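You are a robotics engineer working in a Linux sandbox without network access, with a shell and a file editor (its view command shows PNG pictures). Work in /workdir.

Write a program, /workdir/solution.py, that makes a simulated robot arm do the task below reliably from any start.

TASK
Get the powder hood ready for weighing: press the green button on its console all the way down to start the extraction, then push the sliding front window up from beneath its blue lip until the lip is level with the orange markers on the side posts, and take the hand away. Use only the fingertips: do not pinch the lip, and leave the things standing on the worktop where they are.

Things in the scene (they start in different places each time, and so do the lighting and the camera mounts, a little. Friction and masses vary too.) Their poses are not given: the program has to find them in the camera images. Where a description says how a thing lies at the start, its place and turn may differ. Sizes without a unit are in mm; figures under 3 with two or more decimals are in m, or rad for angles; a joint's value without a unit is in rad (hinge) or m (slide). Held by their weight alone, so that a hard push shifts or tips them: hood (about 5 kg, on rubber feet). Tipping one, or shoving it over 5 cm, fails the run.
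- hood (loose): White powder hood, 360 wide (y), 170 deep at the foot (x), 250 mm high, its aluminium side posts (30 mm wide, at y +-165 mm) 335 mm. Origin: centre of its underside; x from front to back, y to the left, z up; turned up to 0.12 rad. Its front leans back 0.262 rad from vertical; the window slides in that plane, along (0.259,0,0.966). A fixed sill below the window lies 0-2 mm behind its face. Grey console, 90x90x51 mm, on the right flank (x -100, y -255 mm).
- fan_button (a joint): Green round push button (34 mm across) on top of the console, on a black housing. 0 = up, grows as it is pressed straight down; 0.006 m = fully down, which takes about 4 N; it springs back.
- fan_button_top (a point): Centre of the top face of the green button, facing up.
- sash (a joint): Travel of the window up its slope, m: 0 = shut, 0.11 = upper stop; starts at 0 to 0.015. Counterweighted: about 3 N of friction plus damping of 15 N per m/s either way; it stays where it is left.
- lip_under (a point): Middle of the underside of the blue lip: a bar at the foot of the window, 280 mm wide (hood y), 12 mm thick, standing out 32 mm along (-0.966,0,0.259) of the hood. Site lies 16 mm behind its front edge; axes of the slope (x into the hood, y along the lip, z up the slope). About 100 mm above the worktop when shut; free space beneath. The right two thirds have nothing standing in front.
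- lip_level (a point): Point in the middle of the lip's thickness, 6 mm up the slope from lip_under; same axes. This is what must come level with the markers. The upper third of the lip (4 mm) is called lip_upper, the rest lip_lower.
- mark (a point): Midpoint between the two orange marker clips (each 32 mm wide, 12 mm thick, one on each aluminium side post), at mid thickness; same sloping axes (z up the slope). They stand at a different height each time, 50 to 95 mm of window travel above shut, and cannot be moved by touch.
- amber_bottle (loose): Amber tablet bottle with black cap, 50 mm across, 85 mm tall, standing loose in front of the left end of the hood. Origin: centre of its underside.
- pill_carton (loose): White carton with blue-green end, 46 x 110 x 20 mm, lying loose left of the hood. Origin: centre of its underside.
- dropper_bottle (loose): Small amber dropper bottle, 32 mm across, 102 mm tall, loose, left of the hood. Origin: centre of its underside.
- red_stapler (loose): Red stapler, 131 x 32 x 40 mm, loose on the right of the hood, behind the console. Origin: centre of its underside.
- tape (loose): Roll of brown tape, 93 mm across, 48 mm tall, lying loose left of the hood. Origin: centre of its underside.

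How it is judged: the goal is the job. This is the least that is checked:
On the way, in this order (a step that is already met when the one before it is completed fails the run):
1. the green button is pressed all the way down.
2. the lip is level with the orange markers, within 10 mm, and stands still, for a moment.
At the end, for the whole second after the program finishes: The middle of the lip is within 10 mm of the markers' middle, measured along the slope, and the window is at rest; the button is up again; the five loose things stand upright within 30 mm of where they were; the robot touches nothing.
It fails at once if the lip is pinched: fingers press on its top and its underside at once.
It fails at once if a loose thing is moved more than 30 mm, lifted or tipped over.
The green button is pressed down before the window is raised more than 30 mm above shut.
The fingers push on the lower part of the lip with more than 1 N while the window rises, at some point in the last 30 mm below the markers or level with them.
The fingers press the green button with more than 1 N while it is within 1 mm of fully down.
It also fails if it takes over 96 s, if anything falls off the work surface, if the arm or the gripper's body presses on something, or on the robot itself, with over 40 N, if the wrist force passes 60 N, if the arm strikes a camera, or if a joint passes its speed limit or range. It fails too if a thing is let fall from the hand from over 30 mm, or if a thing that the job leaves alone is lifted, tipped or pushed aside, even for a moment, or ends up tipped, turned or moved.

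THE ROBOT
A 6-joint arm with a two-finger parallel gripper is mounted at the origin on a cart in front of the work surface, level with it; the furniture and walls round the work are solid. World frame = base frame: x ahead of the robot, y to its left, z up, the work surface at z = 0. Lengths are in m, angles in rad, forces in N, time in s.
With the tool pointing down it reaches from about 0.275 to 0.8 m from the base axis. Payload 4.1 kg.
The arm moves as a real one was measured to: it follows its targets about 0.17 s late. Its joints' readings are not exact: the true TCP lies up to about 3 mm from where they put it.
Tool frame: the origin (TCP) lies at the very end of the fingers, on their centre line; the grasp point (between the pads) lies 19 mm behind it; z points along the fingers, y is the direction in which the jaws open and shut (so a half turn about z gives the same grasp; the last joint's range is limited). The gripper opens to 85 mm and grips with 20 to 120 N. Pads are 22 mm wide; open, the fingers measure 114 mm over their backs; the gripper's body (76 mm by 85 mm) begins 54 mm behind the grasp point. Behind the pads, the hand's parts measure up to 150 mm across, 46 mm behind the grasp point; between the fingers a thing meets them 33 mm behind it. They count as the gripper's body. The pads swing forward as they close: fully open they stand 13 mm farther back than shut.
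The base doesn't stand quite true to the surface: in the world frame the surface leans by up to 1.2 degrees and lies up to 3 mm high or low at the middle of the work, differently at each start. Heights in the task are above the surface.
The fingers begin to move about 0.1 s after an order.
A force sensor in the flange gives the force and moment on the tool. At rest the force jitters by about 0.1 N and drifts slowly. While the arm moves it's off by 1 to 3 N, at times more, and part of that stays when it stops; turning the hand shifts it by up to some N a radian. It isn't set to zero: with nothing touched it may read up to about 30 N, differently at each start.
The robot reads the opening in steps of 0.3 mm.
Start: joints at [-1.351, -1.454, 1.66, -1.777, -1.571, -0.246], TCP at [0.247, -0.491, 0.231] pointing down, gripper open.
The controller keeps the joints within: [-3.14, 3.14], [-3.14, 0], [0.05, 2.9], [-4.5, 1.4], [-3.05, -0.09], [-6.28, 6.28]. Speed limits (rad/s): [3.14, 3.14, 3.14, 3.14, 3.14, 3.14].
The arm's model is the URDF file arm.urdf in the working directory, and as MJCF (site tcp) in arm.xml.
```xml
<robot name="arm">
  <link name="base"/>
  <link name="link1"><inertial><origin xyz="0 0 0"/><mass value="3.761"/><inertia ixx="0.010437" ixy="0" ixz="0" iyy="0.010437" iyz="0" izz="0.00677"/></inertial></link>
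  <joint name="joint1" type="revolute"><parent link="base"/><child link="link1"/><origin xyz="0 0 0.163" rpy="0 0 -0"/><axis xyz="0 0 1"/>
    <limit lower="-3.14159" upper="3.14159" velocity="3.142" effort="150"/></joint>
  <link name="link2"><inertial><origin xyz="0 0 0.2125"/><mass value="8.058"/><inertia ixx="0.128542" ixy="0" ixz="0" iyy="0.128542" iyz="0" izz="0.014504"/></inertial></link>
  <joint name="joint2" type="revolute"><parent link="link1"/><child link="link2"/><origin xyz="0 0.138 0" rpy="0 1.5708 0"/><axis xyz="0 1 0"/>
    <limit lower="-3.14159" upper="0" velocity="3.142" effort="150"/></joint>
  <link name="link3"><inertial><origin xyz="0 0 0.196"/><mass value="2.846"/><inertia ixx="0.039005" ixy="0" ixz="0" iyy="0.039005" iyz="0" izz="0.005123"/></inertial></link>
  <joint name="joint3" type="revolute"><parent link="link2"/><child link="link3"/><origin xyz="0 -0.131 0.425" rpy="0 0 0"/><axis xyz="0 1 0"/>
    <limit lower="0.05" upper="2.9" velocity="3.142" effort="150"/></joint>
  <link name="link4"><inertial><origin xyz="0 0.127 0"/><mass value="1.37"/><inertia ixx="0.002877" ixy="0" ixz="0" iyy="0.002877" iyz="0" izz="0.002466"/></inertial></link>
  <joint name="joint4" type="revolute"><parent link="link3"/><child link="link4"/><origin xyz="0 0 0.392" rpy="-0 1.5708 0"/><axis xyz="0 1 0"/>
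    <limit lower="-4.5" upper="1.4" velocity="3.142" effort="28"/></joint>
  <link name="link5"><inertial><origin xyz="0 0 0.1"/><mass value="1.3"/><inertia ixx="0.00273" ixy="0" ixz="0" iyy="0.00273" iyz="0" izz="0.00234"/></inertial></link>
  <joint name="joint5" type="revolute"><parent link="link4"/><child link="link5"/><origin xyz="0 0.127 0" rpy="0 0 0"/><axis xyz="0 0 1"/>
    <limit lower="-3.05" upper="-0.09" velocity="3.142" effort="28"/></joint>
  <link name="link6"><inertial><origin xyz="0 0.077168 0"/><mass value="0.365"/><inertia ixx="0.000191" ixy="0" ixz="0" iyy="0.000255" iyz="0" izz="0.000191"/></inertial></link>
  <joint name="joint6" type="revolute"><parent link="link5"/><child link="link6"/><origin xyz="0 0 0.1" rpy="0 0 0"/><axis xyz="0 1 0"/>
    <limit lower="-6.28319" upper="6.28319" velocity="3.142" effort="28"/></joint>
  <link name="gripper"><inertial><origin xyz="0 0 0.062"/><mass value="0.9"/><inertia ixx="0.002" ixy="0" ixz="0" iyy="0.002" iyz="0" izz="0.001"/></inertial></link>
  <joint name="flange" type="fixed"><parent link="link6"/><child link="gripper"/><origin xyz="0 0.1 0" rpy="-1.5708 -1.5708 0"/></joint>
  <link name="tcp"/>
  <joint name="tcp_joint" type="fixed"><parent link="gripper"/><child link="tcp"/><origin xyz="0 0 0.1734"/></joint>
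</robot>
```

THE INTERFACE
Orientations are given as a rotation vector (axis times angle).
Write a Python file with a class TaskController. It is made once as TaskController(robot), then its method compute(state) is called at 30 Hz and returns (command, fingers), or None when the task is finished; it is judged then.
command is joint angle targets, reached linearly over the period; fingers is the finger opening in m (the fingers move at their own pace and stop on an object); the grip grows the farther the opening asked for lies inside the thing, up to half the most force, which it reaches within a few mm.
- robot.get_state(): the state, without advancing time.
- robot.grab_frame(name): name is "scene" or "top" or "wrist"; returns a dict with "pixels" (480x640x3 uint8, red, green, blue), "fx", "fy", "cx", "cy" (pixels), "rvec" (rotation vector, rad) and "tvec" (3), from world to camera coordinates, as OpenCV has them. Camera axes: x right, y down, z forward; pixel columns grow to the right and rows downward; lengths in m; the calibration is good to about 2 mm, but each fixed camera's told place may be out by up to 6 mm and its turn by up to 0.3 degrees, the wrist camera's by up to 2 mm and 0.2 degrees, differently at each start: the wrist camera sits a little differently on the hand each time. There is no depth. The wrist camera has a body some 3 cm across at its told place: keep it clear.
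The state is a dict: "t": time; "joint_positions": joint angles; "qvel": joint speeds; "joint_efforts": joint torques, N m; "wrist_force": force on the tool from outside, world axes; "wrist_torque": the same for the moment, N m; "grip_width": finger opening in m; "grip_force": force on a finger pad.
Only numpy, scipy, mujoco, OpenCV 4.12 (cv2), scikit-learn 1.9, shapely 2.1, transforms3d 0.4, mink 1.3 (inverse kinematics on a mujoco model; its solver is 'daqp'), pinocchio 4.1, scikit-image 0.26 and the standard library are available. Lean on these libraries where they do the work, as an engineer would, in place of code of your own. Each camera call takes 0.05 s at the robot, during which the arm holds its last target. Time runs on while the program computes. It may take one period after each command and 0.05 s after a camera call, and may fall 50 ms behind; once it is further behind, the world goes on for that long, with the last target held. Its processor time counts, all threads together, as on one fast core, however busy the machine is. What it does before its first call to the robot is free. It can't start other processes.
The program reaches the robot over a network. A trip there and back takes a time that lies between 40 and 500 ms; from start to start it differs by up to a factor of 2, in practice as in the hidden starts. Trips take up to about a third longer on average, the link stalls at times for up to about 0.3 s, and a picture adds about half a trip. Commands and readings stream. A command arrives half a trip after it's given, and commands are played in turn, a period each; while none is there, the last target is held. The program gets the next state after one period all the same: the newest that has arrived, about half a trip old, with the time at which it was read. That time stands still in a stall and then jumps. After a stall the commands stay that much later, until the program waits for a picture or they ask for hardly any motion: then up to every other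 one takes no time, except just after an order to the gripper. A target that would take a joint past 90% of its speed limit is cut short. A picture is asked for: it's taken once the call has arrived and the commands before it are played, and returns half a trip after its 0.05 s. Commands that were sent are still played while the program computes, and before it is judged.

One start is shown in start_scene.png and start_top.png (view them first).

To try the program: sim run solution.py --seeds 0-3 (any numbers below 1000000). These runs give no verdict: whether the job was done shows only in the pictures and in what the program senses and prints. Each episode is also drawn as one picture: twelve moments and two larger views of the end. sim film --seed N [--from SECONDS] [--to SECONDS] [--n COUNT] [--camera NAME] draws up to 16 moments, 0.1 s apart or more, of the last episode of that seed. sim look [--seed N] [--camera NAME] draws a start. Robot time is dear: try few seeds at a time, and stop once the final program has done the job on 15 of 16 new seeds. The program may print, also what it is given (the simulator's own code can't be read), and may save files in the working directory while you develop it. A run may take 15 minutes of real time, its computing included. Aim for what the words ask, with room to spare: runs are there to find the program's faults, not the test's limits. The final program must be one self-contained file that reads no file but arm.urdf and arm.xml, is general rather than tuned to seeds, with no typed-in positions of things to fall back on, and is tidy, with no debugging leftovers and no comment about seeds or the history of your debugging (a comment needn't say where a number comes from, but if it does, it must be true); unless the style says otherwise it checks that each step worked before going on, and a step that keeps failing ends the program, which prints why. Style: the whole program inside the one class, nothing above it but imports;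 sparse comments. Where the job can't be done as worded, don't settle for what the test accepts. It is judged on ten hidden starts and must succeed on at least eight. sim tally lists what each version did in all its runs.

View /workdir/start_scene.png

View /workdir/start_top.png

```bash
cd /workdir; ls -la; cat arm.xml; sim --help; nproc
```

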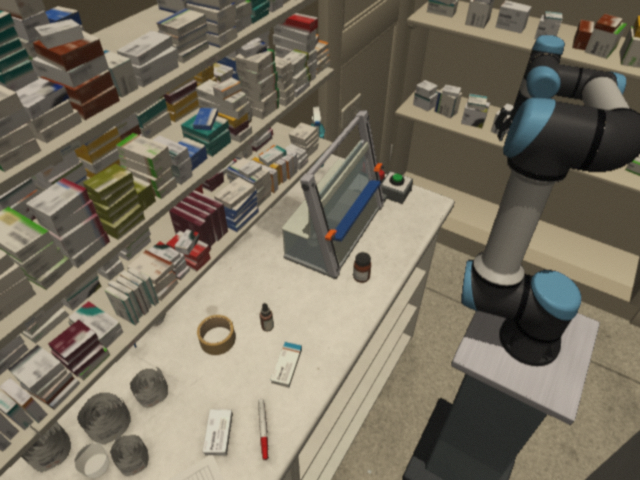

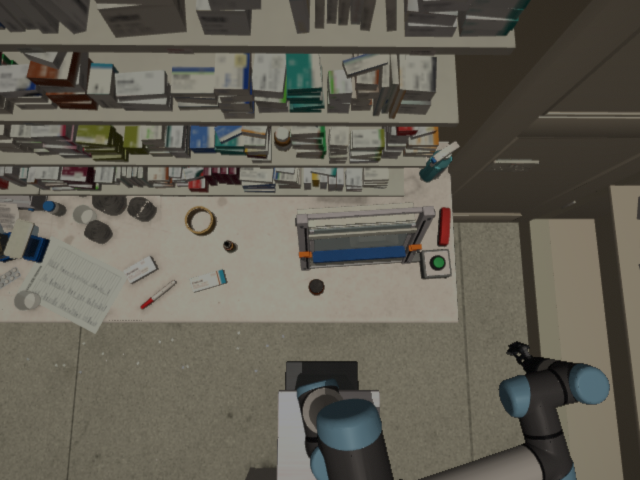

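```text
total 840
drwxr-xr-x  3 agent agent   4096 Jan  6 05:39 .
drwxr-xr-x 23 root  root    4096 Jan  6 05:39 ..
-rw-r--r--  1 agent agent   2853 Jan  1  1970 arm.urdf
-rw-r--r--  1 agent agent   1908 Jan  1  1970 arm.xml
drwxr-xr-x  2 agent agent   4096 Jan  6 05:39 pics
-rw-r--r--  1 agent agent 494856 Jan  1  1970 start_scene.png
-rw-r--r--  1 agent agent 341040 Jan  1  1970 start_top.png
<mujoco model="arm">
  <compiler angle="radian" eulerseq="XYZ"/>
  <worldbody>
    <body name="link1" pos="0 0 0.163" euler="0 0 -0">
      <joint name="joint1" axis="0 0 1" range="-3.14159 3.14159" armature="2.92"/>
      <inertial pos="0 0 0" mass="3.761" fullinertia="0.010437 0.010437 0.00677 0 0 0"/>
      <body name="link2" pos="0 0.138 0" euler="0 1.5708 0">
        <joint name="joint2" axis="0 1 0" range="-3.14159 0" armature="2.92"/>
        <inertial pos="0 0 0.2125" mass="8.058" fullinertia="0.128542 0.128542 0.014504 0 0 0"/>
        <body name="link3" pos="0 -0.131 0.425" euler="0 0 0">
          <joint name="joint3" axis="0 1 0" range="0.05 2.9" armature="2.59"/>
          <inertial pos="0 0 0.196" mass="2.846" fullinertia="0.039005 0.039005 0.005123 0 0 0"/>
          <body name="link4" pos="0 0 0.392" euler="-0 1.5708 0">
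            <joint name="joint4" axis="0 1 0" range="-4.5 1.4" armature="0.302"/>
            <inertial pos="0 0.127 0" mass="1.37" fullinertia="0.002877 0.002877 0.002466 0 0 0"/>
            <body name="link5" pos="0 0.127 0" euler="0 0 0">
              <joint name="joint5" axis="0 0 1" range="-3.05 -0.09" armature="0.297"/>
              <inertial pos="0 0 0.1" mass="1.3" fullinertia="0.00273 0.00273 0.00234 0 0 0"/>
              <body name="link6" pos="0 0 0.1" euler="0 0 0">
                <joint name="joint6" axis="0 1 0" range="-6.28319 6.28319" armature="0.292"/>
                <inertial pos="0 0.077168 0" mass="0.365" fullinertia="0.000191 0.000255 0.000191 0 0 0"/>
                <body name="gripper" pos="0 0.1 0" euler="-1.5708 -1.5708 0">
                  <inertial pos="0 0 0.062" mass="0.9" diaginertia="0.002 0.002 0.001"/>
                  <site name="tcp" pos="0 0 0.1734"/>
                </body>
              </body>
            </body>
          </body>
        </body>
      </body>
    </body>
  </worldbody>
</mujoco>usage: sim [-h] {run,look,film,tally} ...

positional arguments:
  {run,look,film,tally}

options:
  -h, --help            show this help message and exit
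4
```

```bash
cd /workdir; for c in run look film tally; do sim $c --help; done; for s in 1 2 3; do sim look --seed $s --camera top; done; sim look --seed 1 --camera wrist; ls pics
```

```text
usage: sim run [-h] [--seeds SEEDS] [--film] program

positional arguments:
  program

options:
  -h, --help     show this help message and exit
  --seeds SEEDS
  --film
usage: sim look [-h] [--seed SEED] [--camera CAMERA]

options:
  -h, --help       show this help message and exit
  --seed SEED
  --camera CAMERA
usage: sim film [-h] [--seed SEED] [--from START] [--to STOP] [--n N]
                [--camera CAMERA]

options:
  -h, --help       show this help message and exit
  --seed SEED
  --from START
  --to STOP
  --n N
  --camera CAMERA
usage: sim tally [-h] [program]

positional arguments:
  program

options:
  -h, --help  show this help message and exit
picture: /workdir/pics/look_1.png
picture: /workdir/pics/look_2.png
picture: /workdir/pics/look_3.png
picture: /workdir/pics/look_4.png
look_1.png
look_2.png
look_3.png
look_4.png
```

View /workdir/pics/look_1.png

View /workdir/pics/look_2.png

View /workdir/pics/look_3.png

View /workdir/pics/look_4.png

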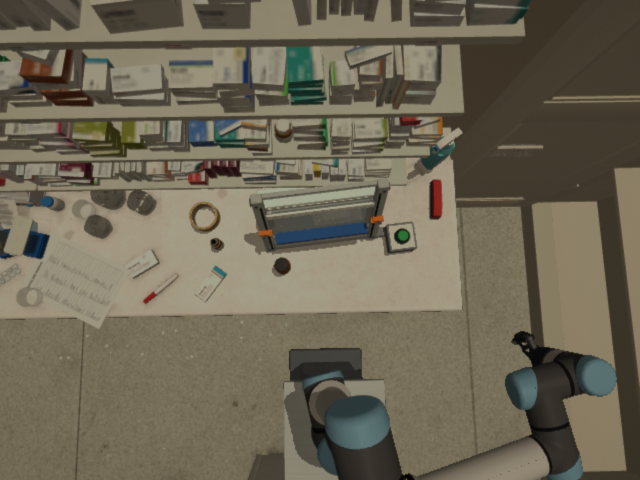

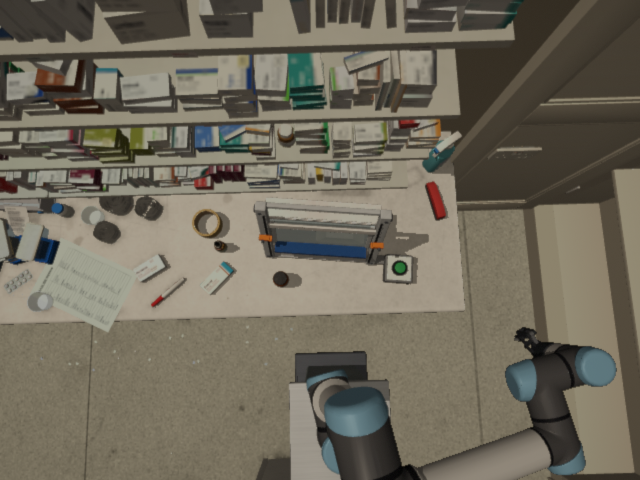

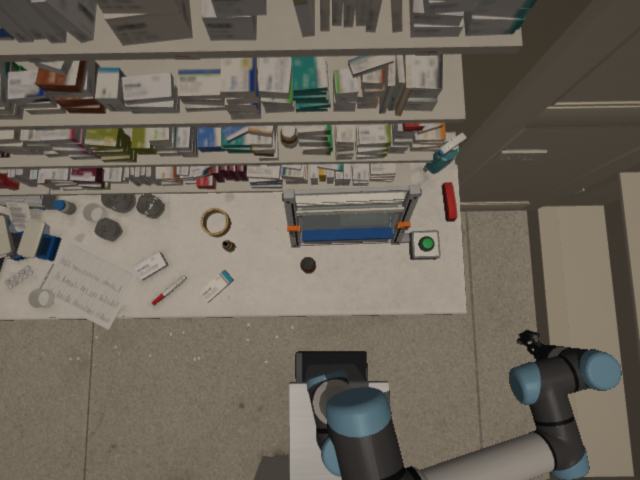

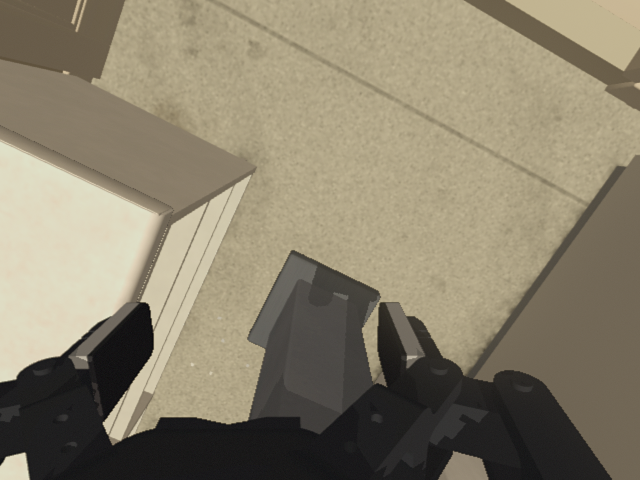

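```bash
cd /workdir; mkdir -p dev; cat > dev/probe.py <<'E'
import numpy as np, pickle, time, os
class TaskController:
    def __init__(s, robot):
        s.r=robot
    def compute(s, st):
        d={n:s.r.grab_frame(n) for n in ("scene","top","wrist")}
        d['st']=st
        print(st, s.r.get_state()['t'])
        n=len([f for f in os.listdir('/workdir/dev') if f.startswith('p0_')])
        pickle.dump(d,open(f'/workdir/dev/p0_{n}.pkl','wb'))
        return None
E
sim run dev/probe.py --seeds 0-2; ls dev
cat > dev/k.py <<'E'
import numpy as np, mujoco, pickle, cv2
from scipy.spatial.transform import Rotation as Ro
np.set_printoptions(precision=4,suppress=True,linewidth=150)
m=mujoco.MjModel.from_xml_path('/workdir/arm.xml'); D=mujoco.MjData(m)
def fk(q):
    D.qpos[:]=q; mujoco.mj_kinematics(m,D); return D.site_xpos[0].copy(), D.site_xmat[0].reshape(3,3).copy()
def cam(f):
    R=Ro.from_rotvec(np.ravel(f['rvec'])).as_matrix(); return -R.T@np.ravel(f['tvec']), R.T
E
cd dev; python -c "
from k import *
for i in range(3):
    d=pickle.load(open(f'p0_{i}.pkl','rb'))
    p,R=fk(d['st']['joint_positions']); print(p,R)
    for n in ('scene','top','wrist'):
        f=d[n]; c,Rc=cam(f); print(n,c,Rc[:,2],f['fx'],f['fy'],f['cx'],f['cy'],list(f))
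    print(R.T@(c-p)); print(R.T@Rc)
"
```

```text
seed 0: ran (3.56 s)
  peaks (forces smoothed over 0.04 s; joint_speed as a share of its limit): {'wrist_N': 0.03, 'joint_speed': 0.0}
  printed:
    {'t': 0.0, 'joint_positions': array([-1.351128, -1.453512,  1.660056, -1.777284, -1.5708  , -0.24618 ]), 'qvel': array([ 7.72565120e-04, -2.87613814e-04, -1.47852690e-03, -7.94605742e-05,
           -1.13166425e-03,  1.38011416e-05]), 'joint_efforts': array([-1.95545406e-01, -2.75388113e+01, -2.27158951e+01, -2.56936728e+00,
           -8.05730956e-03,  1.46479194e-02]), 'wrist_force': array([  6.16755058,  11.8440077 , -19.83807277]), 'wrist_torque': array([ 0.36741133, -0.02226252,  0.10146065]), 'grip_force': 0.0, 'grip_width': 0.085544} 2.0333
seed 1: ran (2.97 s)
  peaks (forces smoothed over 0.04 s; joint_speed as a share of its limit): {'wrist_N': 0.02, 'joint_speed': 0.0}
  printed:
    {'t': 0.0, 'joint_positions': array([-1.351092, -1.453488,  1.660008, -1.77732 , -1.570788, -0.246084]), 'qvel': array([-0.00023586,  0.00010546, -0.00077417, -0.0001044 ,  0.00174229,
            0.00086311]), 'joint_efforts': array([  0.4642371 , -27.91137407, -22.6465409 ,  -2.55037638,
             0.06214017,   0.03411488]), 'wrist_force': array([  1.76099934, -11.29838551,  -5.11570819]), 'wrist_torque': array([ 0.03077662,  0.0090826 , -0.00197092]), 'grip_force': 0.0, 'grip_width': 0.085544} 1.5083
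seed 2: ran (2.81 s)
  peaks (forces smoothed over 0.04 s; joint_speed as a share of its limit): {'wrist_N': 0.02, 'joint_speed': 0.0}
  printed:
    {'t': 0.0, 'joint_positions': array([-1.351044, -1.453476,  1.660032, -1.777296, -1.570824, -0.246048]), 'qvel': array([-0.00023955, -0.00064267,  0.00148675,  0.00011609,  0.00058535,
           -0.00112048]), 'joint_efforts': array([-3.47145984e-01, -2.75463528e+01, -2.27273286e+01, -2.57309847e+00,
           -1.17319973e-02, -2.63629033e-02]), 'wrist_force': array([ -0.46122144,  -4.2995117 , -17.02639997]), 'wrist_torque': array([ 0.12817298, -0.24667291,  0.05954409]), 'grip_force': 0.0, 'grip_width': 0.085544} 1.3583
3 run
p0_0.pkl
p0_1.pkl
p0_2.pkl
probe.py
[ 0.247  -0.4914  0.2313] [[ 0.4491 -0.8935 -0.    ]
 [-0.8935 -0.4491  0.0001]
 [-0.0001  0.     -1.    ]]
scene [0.0964 0.847  1.1119] [ 0.3556 -0.5857 -0.7283] 498.4396113944078 498.4396113944078 324.63968101413565 231.9878824691431 ['pixels', 'fx', 'fy', 'cx', 'cy', 'rvec', 'tvec']
top [0.3679 0.0449 1.4559] [ 0.1595  0.0164 -0.9871] 439.86448048996135 439.86448048996135 313.41361448807845 243.34566105455087 ['pixels', 'fx', 'fy', 'cx', 'cy', 'rvec', 'tvec']
wrist [ 0.2622 -0.5619  0.374 ] [-0.1247  0.2487 -0.9605] 379.21504719317585 379.21504719317585 313.65765673187923 237.54907000192887 ['pixels', 'fx', 'fy', 'cx', 'cy', 'rvec', 'tvec']
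[ 0.0698  0.0181 -0.1428]
[[ 0.0004 -0.9605 -0.2781]
 [ 1.      0.0005 -0.0003]
 [ 0.0004 -0.2781  0.9605]]
[ 0.247  -0.4914  0.2313] [[ 0.4491 -0.8935  0.    ]
 [-0.8935 -0.4491  0.    ]
 [-0.     -0.     -1.    ]]
scene [0.1393 0.8822 1.1038] [ 0.3503 -0.5928 -0.7252] 498.4396113944078 498.4396113944078 324.63968101413565 231.9878824691431 ['pixels', 'fx', 'fy', 'cx', 'cy', 'rvec', 'tvec']
top [0.4105 0.0742 1.4315] [ 0.1195 -0.0078 -0.9928] 439.86448048996135 439.86448048996135 313.41361448807845 243.34566105455087 ['pixels', 'fx', 'fy', 'cx', 'cy', 'rvec', 'tvec']
wrist [ 0.2622 -0.5619  0.374 ] [-0.1247  0.2487 -0.9605] 379.21504719317585 379.21504719317585 313.65765673187923 237.54907000192887 ['pixels', 'fx', 'fy', 'cx', 'cy', 'rvec', 'tvec']
[ 0.0698  0.0181 -0.1427]
[[ 0.0004 -0.9605 -0.2782]
 [ 1.      0.0005 -0.0003]
 [ 0.0004 -0.2782  0.9605]]
[ 0.247  -0.4914  0.2313] [[ 0.4492 -0.8934 -0.    ]
 [-0.8934 -0.4492  0.0001]
 [-0.0001 -0.     -1.    ]]
scene [0.1053 0.8504 1.1063] [ 0.3414 -0.5971 -0.7259] 498.4396113944078 498.4396113944078 324.63968101413565 231.9878824691431 ['pixels', 'fx', 'fy', 'cx', 'cy', 'rvec', 'tvec']
top [0.3875 0.0673 1.4358] [ 0.1599  0.0092 -0.9871] 439.86448048996135 439.86448048996135 313.41361448807845 243.34566105455087 ['pixels', 'fx', 'fy', 'cx', 'cy', 'rvec', 'tvec']
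wrist [ 0.2622 -0.5619  0.374 ] [-0.1247  0.2487 -0.9605] 379.21504719317585 379.21504719317585 313.65765673187923 237.54907000192887 ['pixels', 'fx', 'fy', 'cx', 'cy', 'rvec', 'tvec']
[ 0.0698  0.0181 -0.1428]
[[ 0.0004 -0.9605 -0.2781]
 [ 1.      0.0005 -0.0003]
 [ 0.0004 -0.2781  0.9605]]
```

```bash
cd /workdir/dev; python -c "
from k import *
rows=[]
for i in range(3):
    d=pickle.load(open(f'p0_{i}.pkl','rb'))
    a=d['top']['pixels'][170:320,240:480]; b=d['scene']['pixels'][120:270+0,220:460]
    rows.append(np.hstack([cv2.resize(x,None,fx=3,fy=3,interpolation=cv2.INTER_CUBIC) for x in (a,b)]))
cv2.imwrite('z.png',np.vstack(rows)[:,:,::-1])
"
```

View /workdir/dev/z.png

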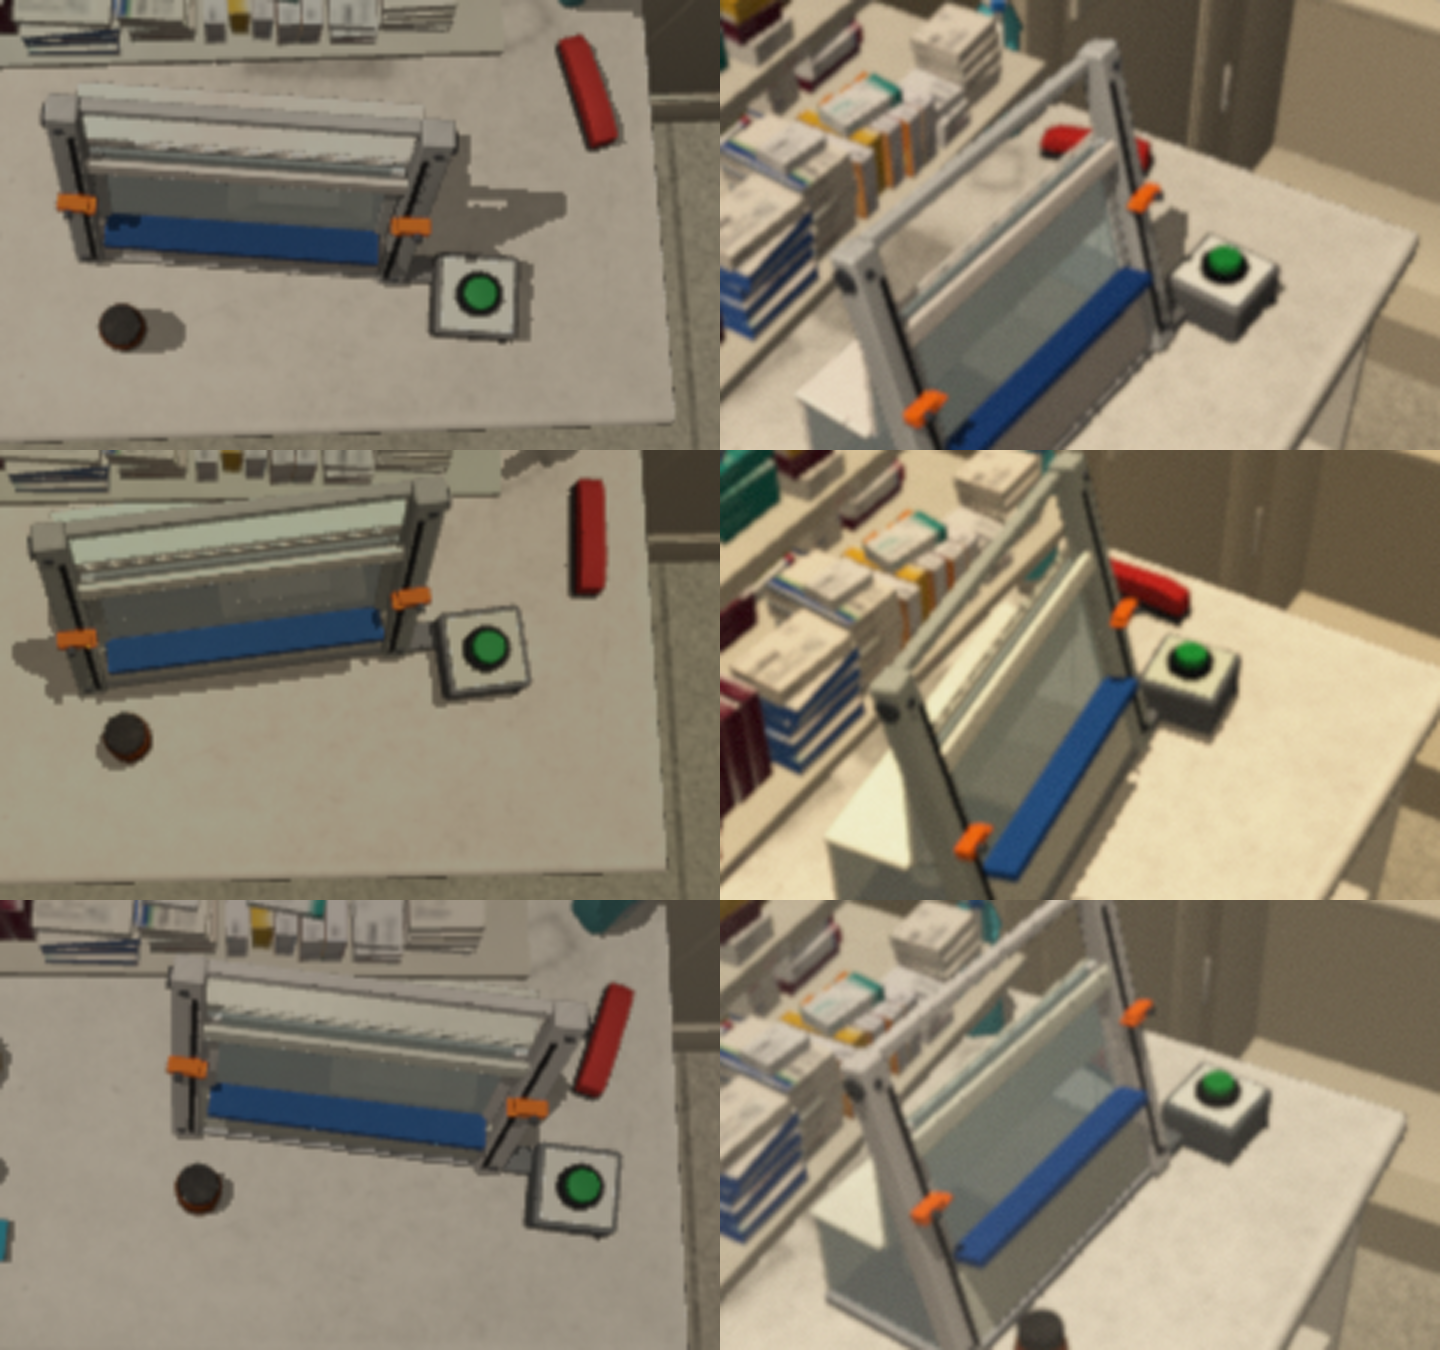

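```bash
cd /workdir/dev; cat >> k.py <<'E'
def ray(f,uv):
    c,R=cam(f); d=R@np.array([(uv[0]-f['cx'])/f['fx'],(uv[1]-f['cy'])/f['fy'],1]); return c,d/np.linalg.norm(d)
def tri(rs):
    A=sum(np.eye(3)-np.outer(d,d) for c,d in rs); b=sum((np.eye(3)-np.outer(d,d))@c for c,d in rs)
    p=np.linalg.solve(A,b); return p,max(np.linalg.norm(np.cross(p-c,d)) for c,d in rs)
def onz(f,uv,z):
    c,d=ray(f,uv); return c+d*(z-c[2])/d[2]
RG=dict(green=((50,110,50),(80,255,255)),orange=((6,150,110),(19,255,255)),blue=((100,120,40),(120,255,255)))
def blobs(f,n,mn=15):
    h=cv2.cvtColor(f['pixels'],cv2.COLOR_RGB2HSV); mk=cv2.inRange(h,*RG[n])
    k,l,s,c=cv2.connectedComponentsWithStats(mk)
    return [(c[i],s[i,4],np.median(h[l==i],0)) for i in range(1,k) if s[i,4]>=mn]
E
python -c "
from k import *
for i in range(3):
    d=pickle.load(open(f'p0_{i}.pkl','rb'))
    print('--',i)
    for n in RG:
        for a in blobs(d['top'],n):
            for b in blobs(d['scene'],n):
                p,e=tri([ray(d['top'],a[0]),ray(d['scene'],b[0])])
                if e<.012: print(n,p,round(e,4),a,b[1:])
    t=d['top']
    print('edge',onz(t,(300,316),0),onz(t,(462,310),0),onz(t,(300,192),0))
"
```

```text
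-- 0
green [ 0.5085 -0.2075  0.0396] 0.0019 (array([399.6214, 267.0971]), np.int32(103), array([ 65., 155., 109.])) (np.int32(77), array([ 65., 191., 119.]))
orange [ 0.7729 -0.2309  0.507 ] 0.0049 (array([437.9048, 127.5873]), np.int32(63), array([ 16., 186., 150.])) (np.int32(19), array([ 14., 166., 187.]))
orange [ 1.0864 -0.44   -0.2174] 0.0044 (array([437.9048, 127.5873]), np.int32(63), array([ 16., 186., 150.])) (np.int32(37), array([ 13., 182., 142.]))
orange [ 1.1167 -0.4476 -0.2586] 0.0083 (array([437.9048, 127.5873]), np.int32(63), array([ 16., 186., 150.])) (np.int32(43), array([ 15., 181., 131.]))
orange [0.5957 0.2077 0.1739] 0.0022 (array([265.2059, 237.3529]), np.int32(68), array([ 13., 208., 163.])) (np.int32(101), array([ 11., 222., 194.]))
orange [ 0.5637 -0.1208  0.1667] 0.0016 (array([376.5556, 245.    ]), np.int32(72), array([ 13., 208., 163.])) (np.int32(66), array([ 11. , 221. , 206.5]))
blue [0.7172 0.4705 0.836 ] 0.003 (array([39.6667, 93.3667]), np.int32(30), array([110. , 169.5,  86. ])) (np.int32(65), array([109., 149.,  51.]))
blue [0.758  0.5218 0.7523] 0.0034 (array([39.6667, 93.3667]), np.int32(30), array([110. , 169.5,  86. ])) (np.int32(26), array([112. , 166.5,  95.5]))
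blue [0.7237 0.1994 0.6559] 0.0076 (array([234.8421, 126.3158]), np.int32(19), array([107., 126., 119.])) (np.int32(60), array([109. , 145.5, 101. ]))
blue [0.7892 0.2286 0.5269] 0.0005 (array([234.8421, 126.3158]), np.int32(19), array([107., 126., 119.])) (np.int32(138), array([108., 143., 143.]))
blue [0.7975 0.2317 0.4977] 0.0056 (array([234.8421, 126.3158]), np.int32(19), array([107., 126., 119.])) (np.int32(48), array([108. , 147. ,  95.5]))
blue [0.8288 0.2451 0.4204] 0.0094 (array([234.8421, 126.3158]), np.int32(19), array([107., 126., 119.])) (np.int32(176), array([109., 141.,  55.]))
blue [0.7412 0.282  0.5778] 0.0098 (array([202.5412, 134.5471]), np.int32(170), array([106., 133., 121.])) (np.int32(138), array([108., 143., 143.]))
blue [0.6772 0.2384 0.6824] 0.0001 (array([213.2381, 148.4762]), np.int32(21), array([108., 139.,  44.])) (np.int32(60), array([109. , 145.5, 101. ]))
blue [0.7304 0.2715 0.5676] 0.0078 (array([213.2381, 148.4762]), np.int32(21), array([108., 139.,  44.])) (np.int32(138), array([108., 143., 143.]))
blue [0.7367 0.2755 0.5415] 0.0033 (array([213.2381, 148.4762]), np.int32(21), array([108., 139.,  44.])) (np.int32(48), array([108. , 147. ,  95.5]))
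blue [0.7611 0.2909 0.4735] 0.0005 (array([213.2381, 148.4762]), np.int32(21), array([108., 139.,  44.])) (np.int32(176), array([109., 141.,  55.]))
blue [0.4736 0.4469 0.8292] 0.0038 (array([ 46.9293, 251.1313]), np.int32(198), array([106. , 204. ,  74.5])) (np.int32(60), array([109. , 145.5, 101. ]))
blue [0.4873 0.4873 0.7718] 0.009 (array([ 46.9293, 251.1313]), np.int32(198), array([106. , 204. ,  74.5])) (np.int32(138), array([108., 143., 143.]))
blue [0.4871 0.4933 0.7591] 0.0063 (array([ 46.9293, 251.1313]), np.int32(198), array([106. , 204. ,  74.5])) (np.int32(48), array([108. , 147. ,  95.5]))
blue [0.4909 0.5121 0.7279] 0.0047 (array([ 46.9293, 251.1313]), np.int32(198), array([106. , 204. ,  74.5])) (np.int32(176), array([109., 141.,  55.]))
blue [0.5701 0.046  0.0851] 0.0001 (array([320.4818, 249.1967]), np.int32(961), array([107., 167.,  87.])) (np.int32(916), array([108., 186.,  96.]))
blue [0.4532 0.4741 0.8489] 0.0007 (array([ 16.0435, 261.4783]), np.int32(23), array([107., 189.,  74.])) (np.int32(60), array([109. , 145.5, 101. ]))
blue [0.4642 0.5142 0.797 ] 0.0037 (array([ 16.0435, 261.4783]), np.int32(23), array([107., 189.,  74.])) (np.int32(138), array([108., 143., 143.]))
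blue [0.4636 0.5202 0.7857] 0.0011 (array([ 16.0435, 261.4783]), np.int32(23), array([107., 189.,  74.])) (np.int32(48), array([108. , 147. ,  95.5]))
blue [0.4661 0.5387 0.7579] 0.0006 (array([ 16.0435, 261.4783]), np.int32(23), array([107., 189.,  74.])) (np.int32(176), array([109., 141.,  55.]))
edge [0.3642 0.1199 0.    ] [ 0.3681 -0.4073  0.    ] [0.7824 0.1098 0.    ]
-- 1
green [0.992  0.0972 0.3498] 0.0043 (array([298.7686,  72.7817]), np.int32(229), array([ 79., 124.,  99.])) (np.int32(79), array([ 80., 154., 104.]))
green [1.0022 0.0933 0.3105] 0.0062 (array([298.7686,  72.7817]), np.int32(229), array([ 79., 124.,  99.])) (np.int32(18), array([ 75.5, 129. ,  67.5]))
green [0.7602 0.0838 0.7016] 0.0102 (array([299.1875,  88.6875]), np.int32(32), array([ 79. , 122.5,  60. ])) (np.int32(88), array([ 78., 138.,  56.]))
green [0.9325 0.0912 0.3562] 0.0083 (array([299.1875,  88.6875]), np.int32(32), array([ 79. , 122.5,  60. ])) (np.int32(158), array([ 79., 146.,  68.]))
green [0.971  0.1009 0.3187] 0.0117 (array([299.1875,  88.6875]), np.int32(32), array([ 79. , 122.5,  60. ])) (np.int32(18), array([ 75.5, 129. ,  67.5]))
green [0.7537 0.0812 0.6987] 0.0027 (array([302.641 ,  97.0769]), np.int32(39), array([ 79., 123.,  76.])) (np.int32(88), array([ 78., 138.,  56.]))
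green [0.9226 0.0874 0.3526] 0.0027 (array([302.641 ,  97.0769]), np.int32(39), array([ 79., 123.,  76.])) (np.int32(158), array([ 79., 146.,  68.]))
green [0.933  0.0834 0.308 ] 0.0079 (array([302.641 ,  97.0769]), np.int32(39), array([ 79., 123.,  76.])) (np.int32(162), array([ 79., 141.,  58.]))
green [0.6668 0.1946 0.7561] 0.0024 (array([231.6111, 134.2778]), np.int32(18), array([ 79. , 121. ,  98.5])) (np.int32(88), array([ 78., 138.,  56.]))
green [0.7693 0.2431 0.4997] 0.0021 (array([231.6111, 134.2778]), np.int32(18), array([ 79. , 121. ,  98.5])) (np.int32(158), array([ 79., 146.,  68.]))
green [0.773  0.2445 0.4685] 0.0064 (array([231.6111, 134.2778]), np.int32(18), array([ 79. , 121. ,  98.5])) (np.int32(162), array([ 79., 141.,  58.]))
green [ 0.5984 -0.2158  0.0672] 0.0027 (array([402.6667, 235.    ]), np.int32(99), array([ 64., 155., 108.])) (np.int32(70), array([ 63. , 188. , 131.5]))
orange [ 0.7722 -0.2102  0.5203] 0.0005 (array([439.5968, 125.3548]), np.int32(62), array([ 16. , 190.5, 144. ])) (np.int32(25), array([ 14., 175., 187.]))
orange [ 1.0404 -0.4183 -0.1493] 0.0033 (array([439.5968, 125.3548]), np.int32(62), array([ 16. , 190.5, 144. ])) (np.int32(15), array([ 13., 176., 112.]))
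orange [0.7784 0.2017 0.5184] 0.0046 (array([247.75 , 123.875]), np.int32(16), array([ 16., 162., 140.])) (np.int32(24), array([ 19., 175., 169.]))
orange [ 0.6324 -0.1182  0.1777] 0.0028 (array([376.3968, 218.7302]), np.int32(63), array([ 12., 210., 157.])) (np.int32(68), array([ 11., 229., 187.]))
orange [0.5977 0.2036 0.1783] 0.0022 (array([265.1143, 232.3571]), np.int32(70), array([ 12., 211., 156.])) (np.int32(90), array([ 11. , 229. , 197.5]))
blue [0.7289 0.4864 0.8297] 0.0083 (array([25.1538, 83.8077]), np.int32(26), array([110. , 168. ,  74.5])) (np.int32(18), array([107., 137.,  60.]))
blue [0.7632 0.5335 0.7487] 0.0002 (array([25.1538, 83.8077]), np.int32(26), array([110. , 168. ,  74.5])) (np.int32(19), array([111., 162.,  97.]))
blue [0.698  0.263  0.6881] 0.0106 (array([197.1009, 127.5872]), np.int32(109), array([106., 128., 106.])) (np.int32(46), array([107., 139.,  70.]))
blue [0.7459 0.2936 0.5814] 0.0054 (array([197.1009, 127.5872]), np.int32(109), array([106., 128., 106.])) (np.int32(89), array([107., 138., 142.]))
blue [0.7512 0.2978 0.5544] 0.011 (array([197.1009, 127.5872]), np.int32(109), array([106., 128., 106.])) (np.int32(28), array([106., 140.,  73.]))
blue [0.6878 0.2529 0.6791] 0.0057 (array([208.85, 143.45]), np.int32(20), array([107. , 131.5,  46. ])) (np.int32(46), array([107., 139.,  70.]))
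blue [0.7393 0.2861 0.5432] 0.0083 (array([208.85, 143.45]), np.int32(20), array([107. , 131.5,  46. ])) (np.int32(28), array([106., 140.,  73.]))
blue [0.7585 0.2988 0.4737] 0.002 (array([208.85, 143.45]), np.int32(20), array([107. , 131.5,  46. ])) (np.int32(96), array([108., 138.,  62.]))
blue [0.5592 0.4814 0.7485] 0.0093 (array([ 46.8452, 201.0476]), np.int32(84), array([101., 169.,  95.])) (np.int32(89), array([107., 138., 142.]))
blue [0.6061 0.042  0.1016] 0.0038 (array([320.7965, 232.811 ]), np.int32(963), array([106., 157.,  93.])) (np.int32(854), array([106., 177., 119.]))
blue [0.4979 0.4613 0.8193] 0.0106 (array([ 37.993 , 245.0211]), np.int32(284), array([104., 198.,  57.])) (np.int32(46), array([107., 139.,  70.]))
blue [0.5098 0.5235 0.7173] 0.0092 (array([ 37.993 , 245.0211]), np.int32(284), array([104., 198.,  57.])) (np.int32(96), array([108., 138.,  62.]))
blue [0.4779 0.4902 0.8391] 0.0061 (array([  4.45, 255.6 ]), np.int32(20), array([105. , 173.5,  65.5])) (np.int32(46), array([107., 139.,  70.]))
blue [0.4869 0.5281 0.7895] 0.0106 (array([  4.45, 255.6 ]), np.int32(20), array([105. , 173.5,  65.5])) (np.int32(89), array([107., 138., 142.]))
blue [0.4857 0.5346 0.777 ] 0.0076 (array([  4.45, 255.6 ]), np.int32(20), array([105. , 173.5,  65.5])) (np.int32(28), array([106., 140.,  73.]))
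blue [0.4858 0.5523 0.7477] 0.004 (array([  4.45, 255.6 ]), np.int32(20), array([105. , 173.5,  65.5])) (np.int32(96), array([108., 138.,  62.]))
edge [0.3484 0.1106 0.    ] [ 0.3575 -0.412   0.    ] [0.7555 0.1043 0.    ]
-- 2
green [ 0.5387 -0.3018  0.0528] 0.0054 (array([433.9423, 264.6827]), np.int32(104), array([ 65., 159., 103.])) (np.int32(64), array([ 62., 153., 124.]))
orange [ 0.7669 -0.2282  0.5201] 0.0067 (array([451.6094, 136.375 ]), np.int32(64), array([ 15. , 187. , 143.5])) (np.int32(17), array([ 14., 167., 183.]))
orange [0.5489 0.0983 0.6979] 0.0109 (array([302.1304, 224.942 ]), np.int32(69), array([ 12., 208., 162.])) (np.int32(17), array([ 14., 167., 183.]))
orange [0.6381 0.1096 0.192 ] 0.0049 (array([302.1304, 224.942 ]), np.int32(69), array([ 12., 208., 162.])) (np.int32(80), array([ 10. , 199.5, 197.5]))
orange [ 0.5977 -0.2151  0.1897] 0.0057 (array([415.2405, 238.7468]), np.int32(79), array([ 12., 208., 160.])) (np.int32(60), array([ 10. , 206.5, 188.5]))
blue [0.758  0.5167 0.7594] 0.0043 (array([45.1538, 85.8077]), np.int32(26), array([111., 172.,  79.])) (np.int32(19), array([114., 144., 101.]))
blue [0.7844 0.2257 0.5392] 0.002 (array([243.8, 127.4]), np.int32(15), array([108., 125., 112.])) (np.int32(99), array([109., 133., 144.]))
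blue [0.7266 0.2693 0.5788] 0.0063 (array([220.7143, 149.5714]), np.int32(21), array([108., 137.,  56.])) (np.int32(99), array([109., 133., 144.]))
blue [ 0.6059 -0.0505  0.1053] 0.0036 (array([355.4905, 241.3936]), np.int32(1001), array([106., 166.,  96.])) (np.int32(724), array([109., 150., 123.]))
blue [0.4934 0.4852 0.7749] 0.0057 (array([ 46.7771, 246.9319]), np.int32(323), array([106., 192.,  54.])) (np.int32(99), array([109., 133., 144.]))
blue [0.4707 0.5123 0.7993] 0.0006 (array([ 14.6087, 256.7391]), np.int32(23), array([106., 177.,  65.])) (np.int32(99), array([109., 133., 144.]))
edge [0.3829 0.1233 0.    ] [ 0.4033 -0.3981  0.    ] [0.7954 0.1264 0.    ]
```

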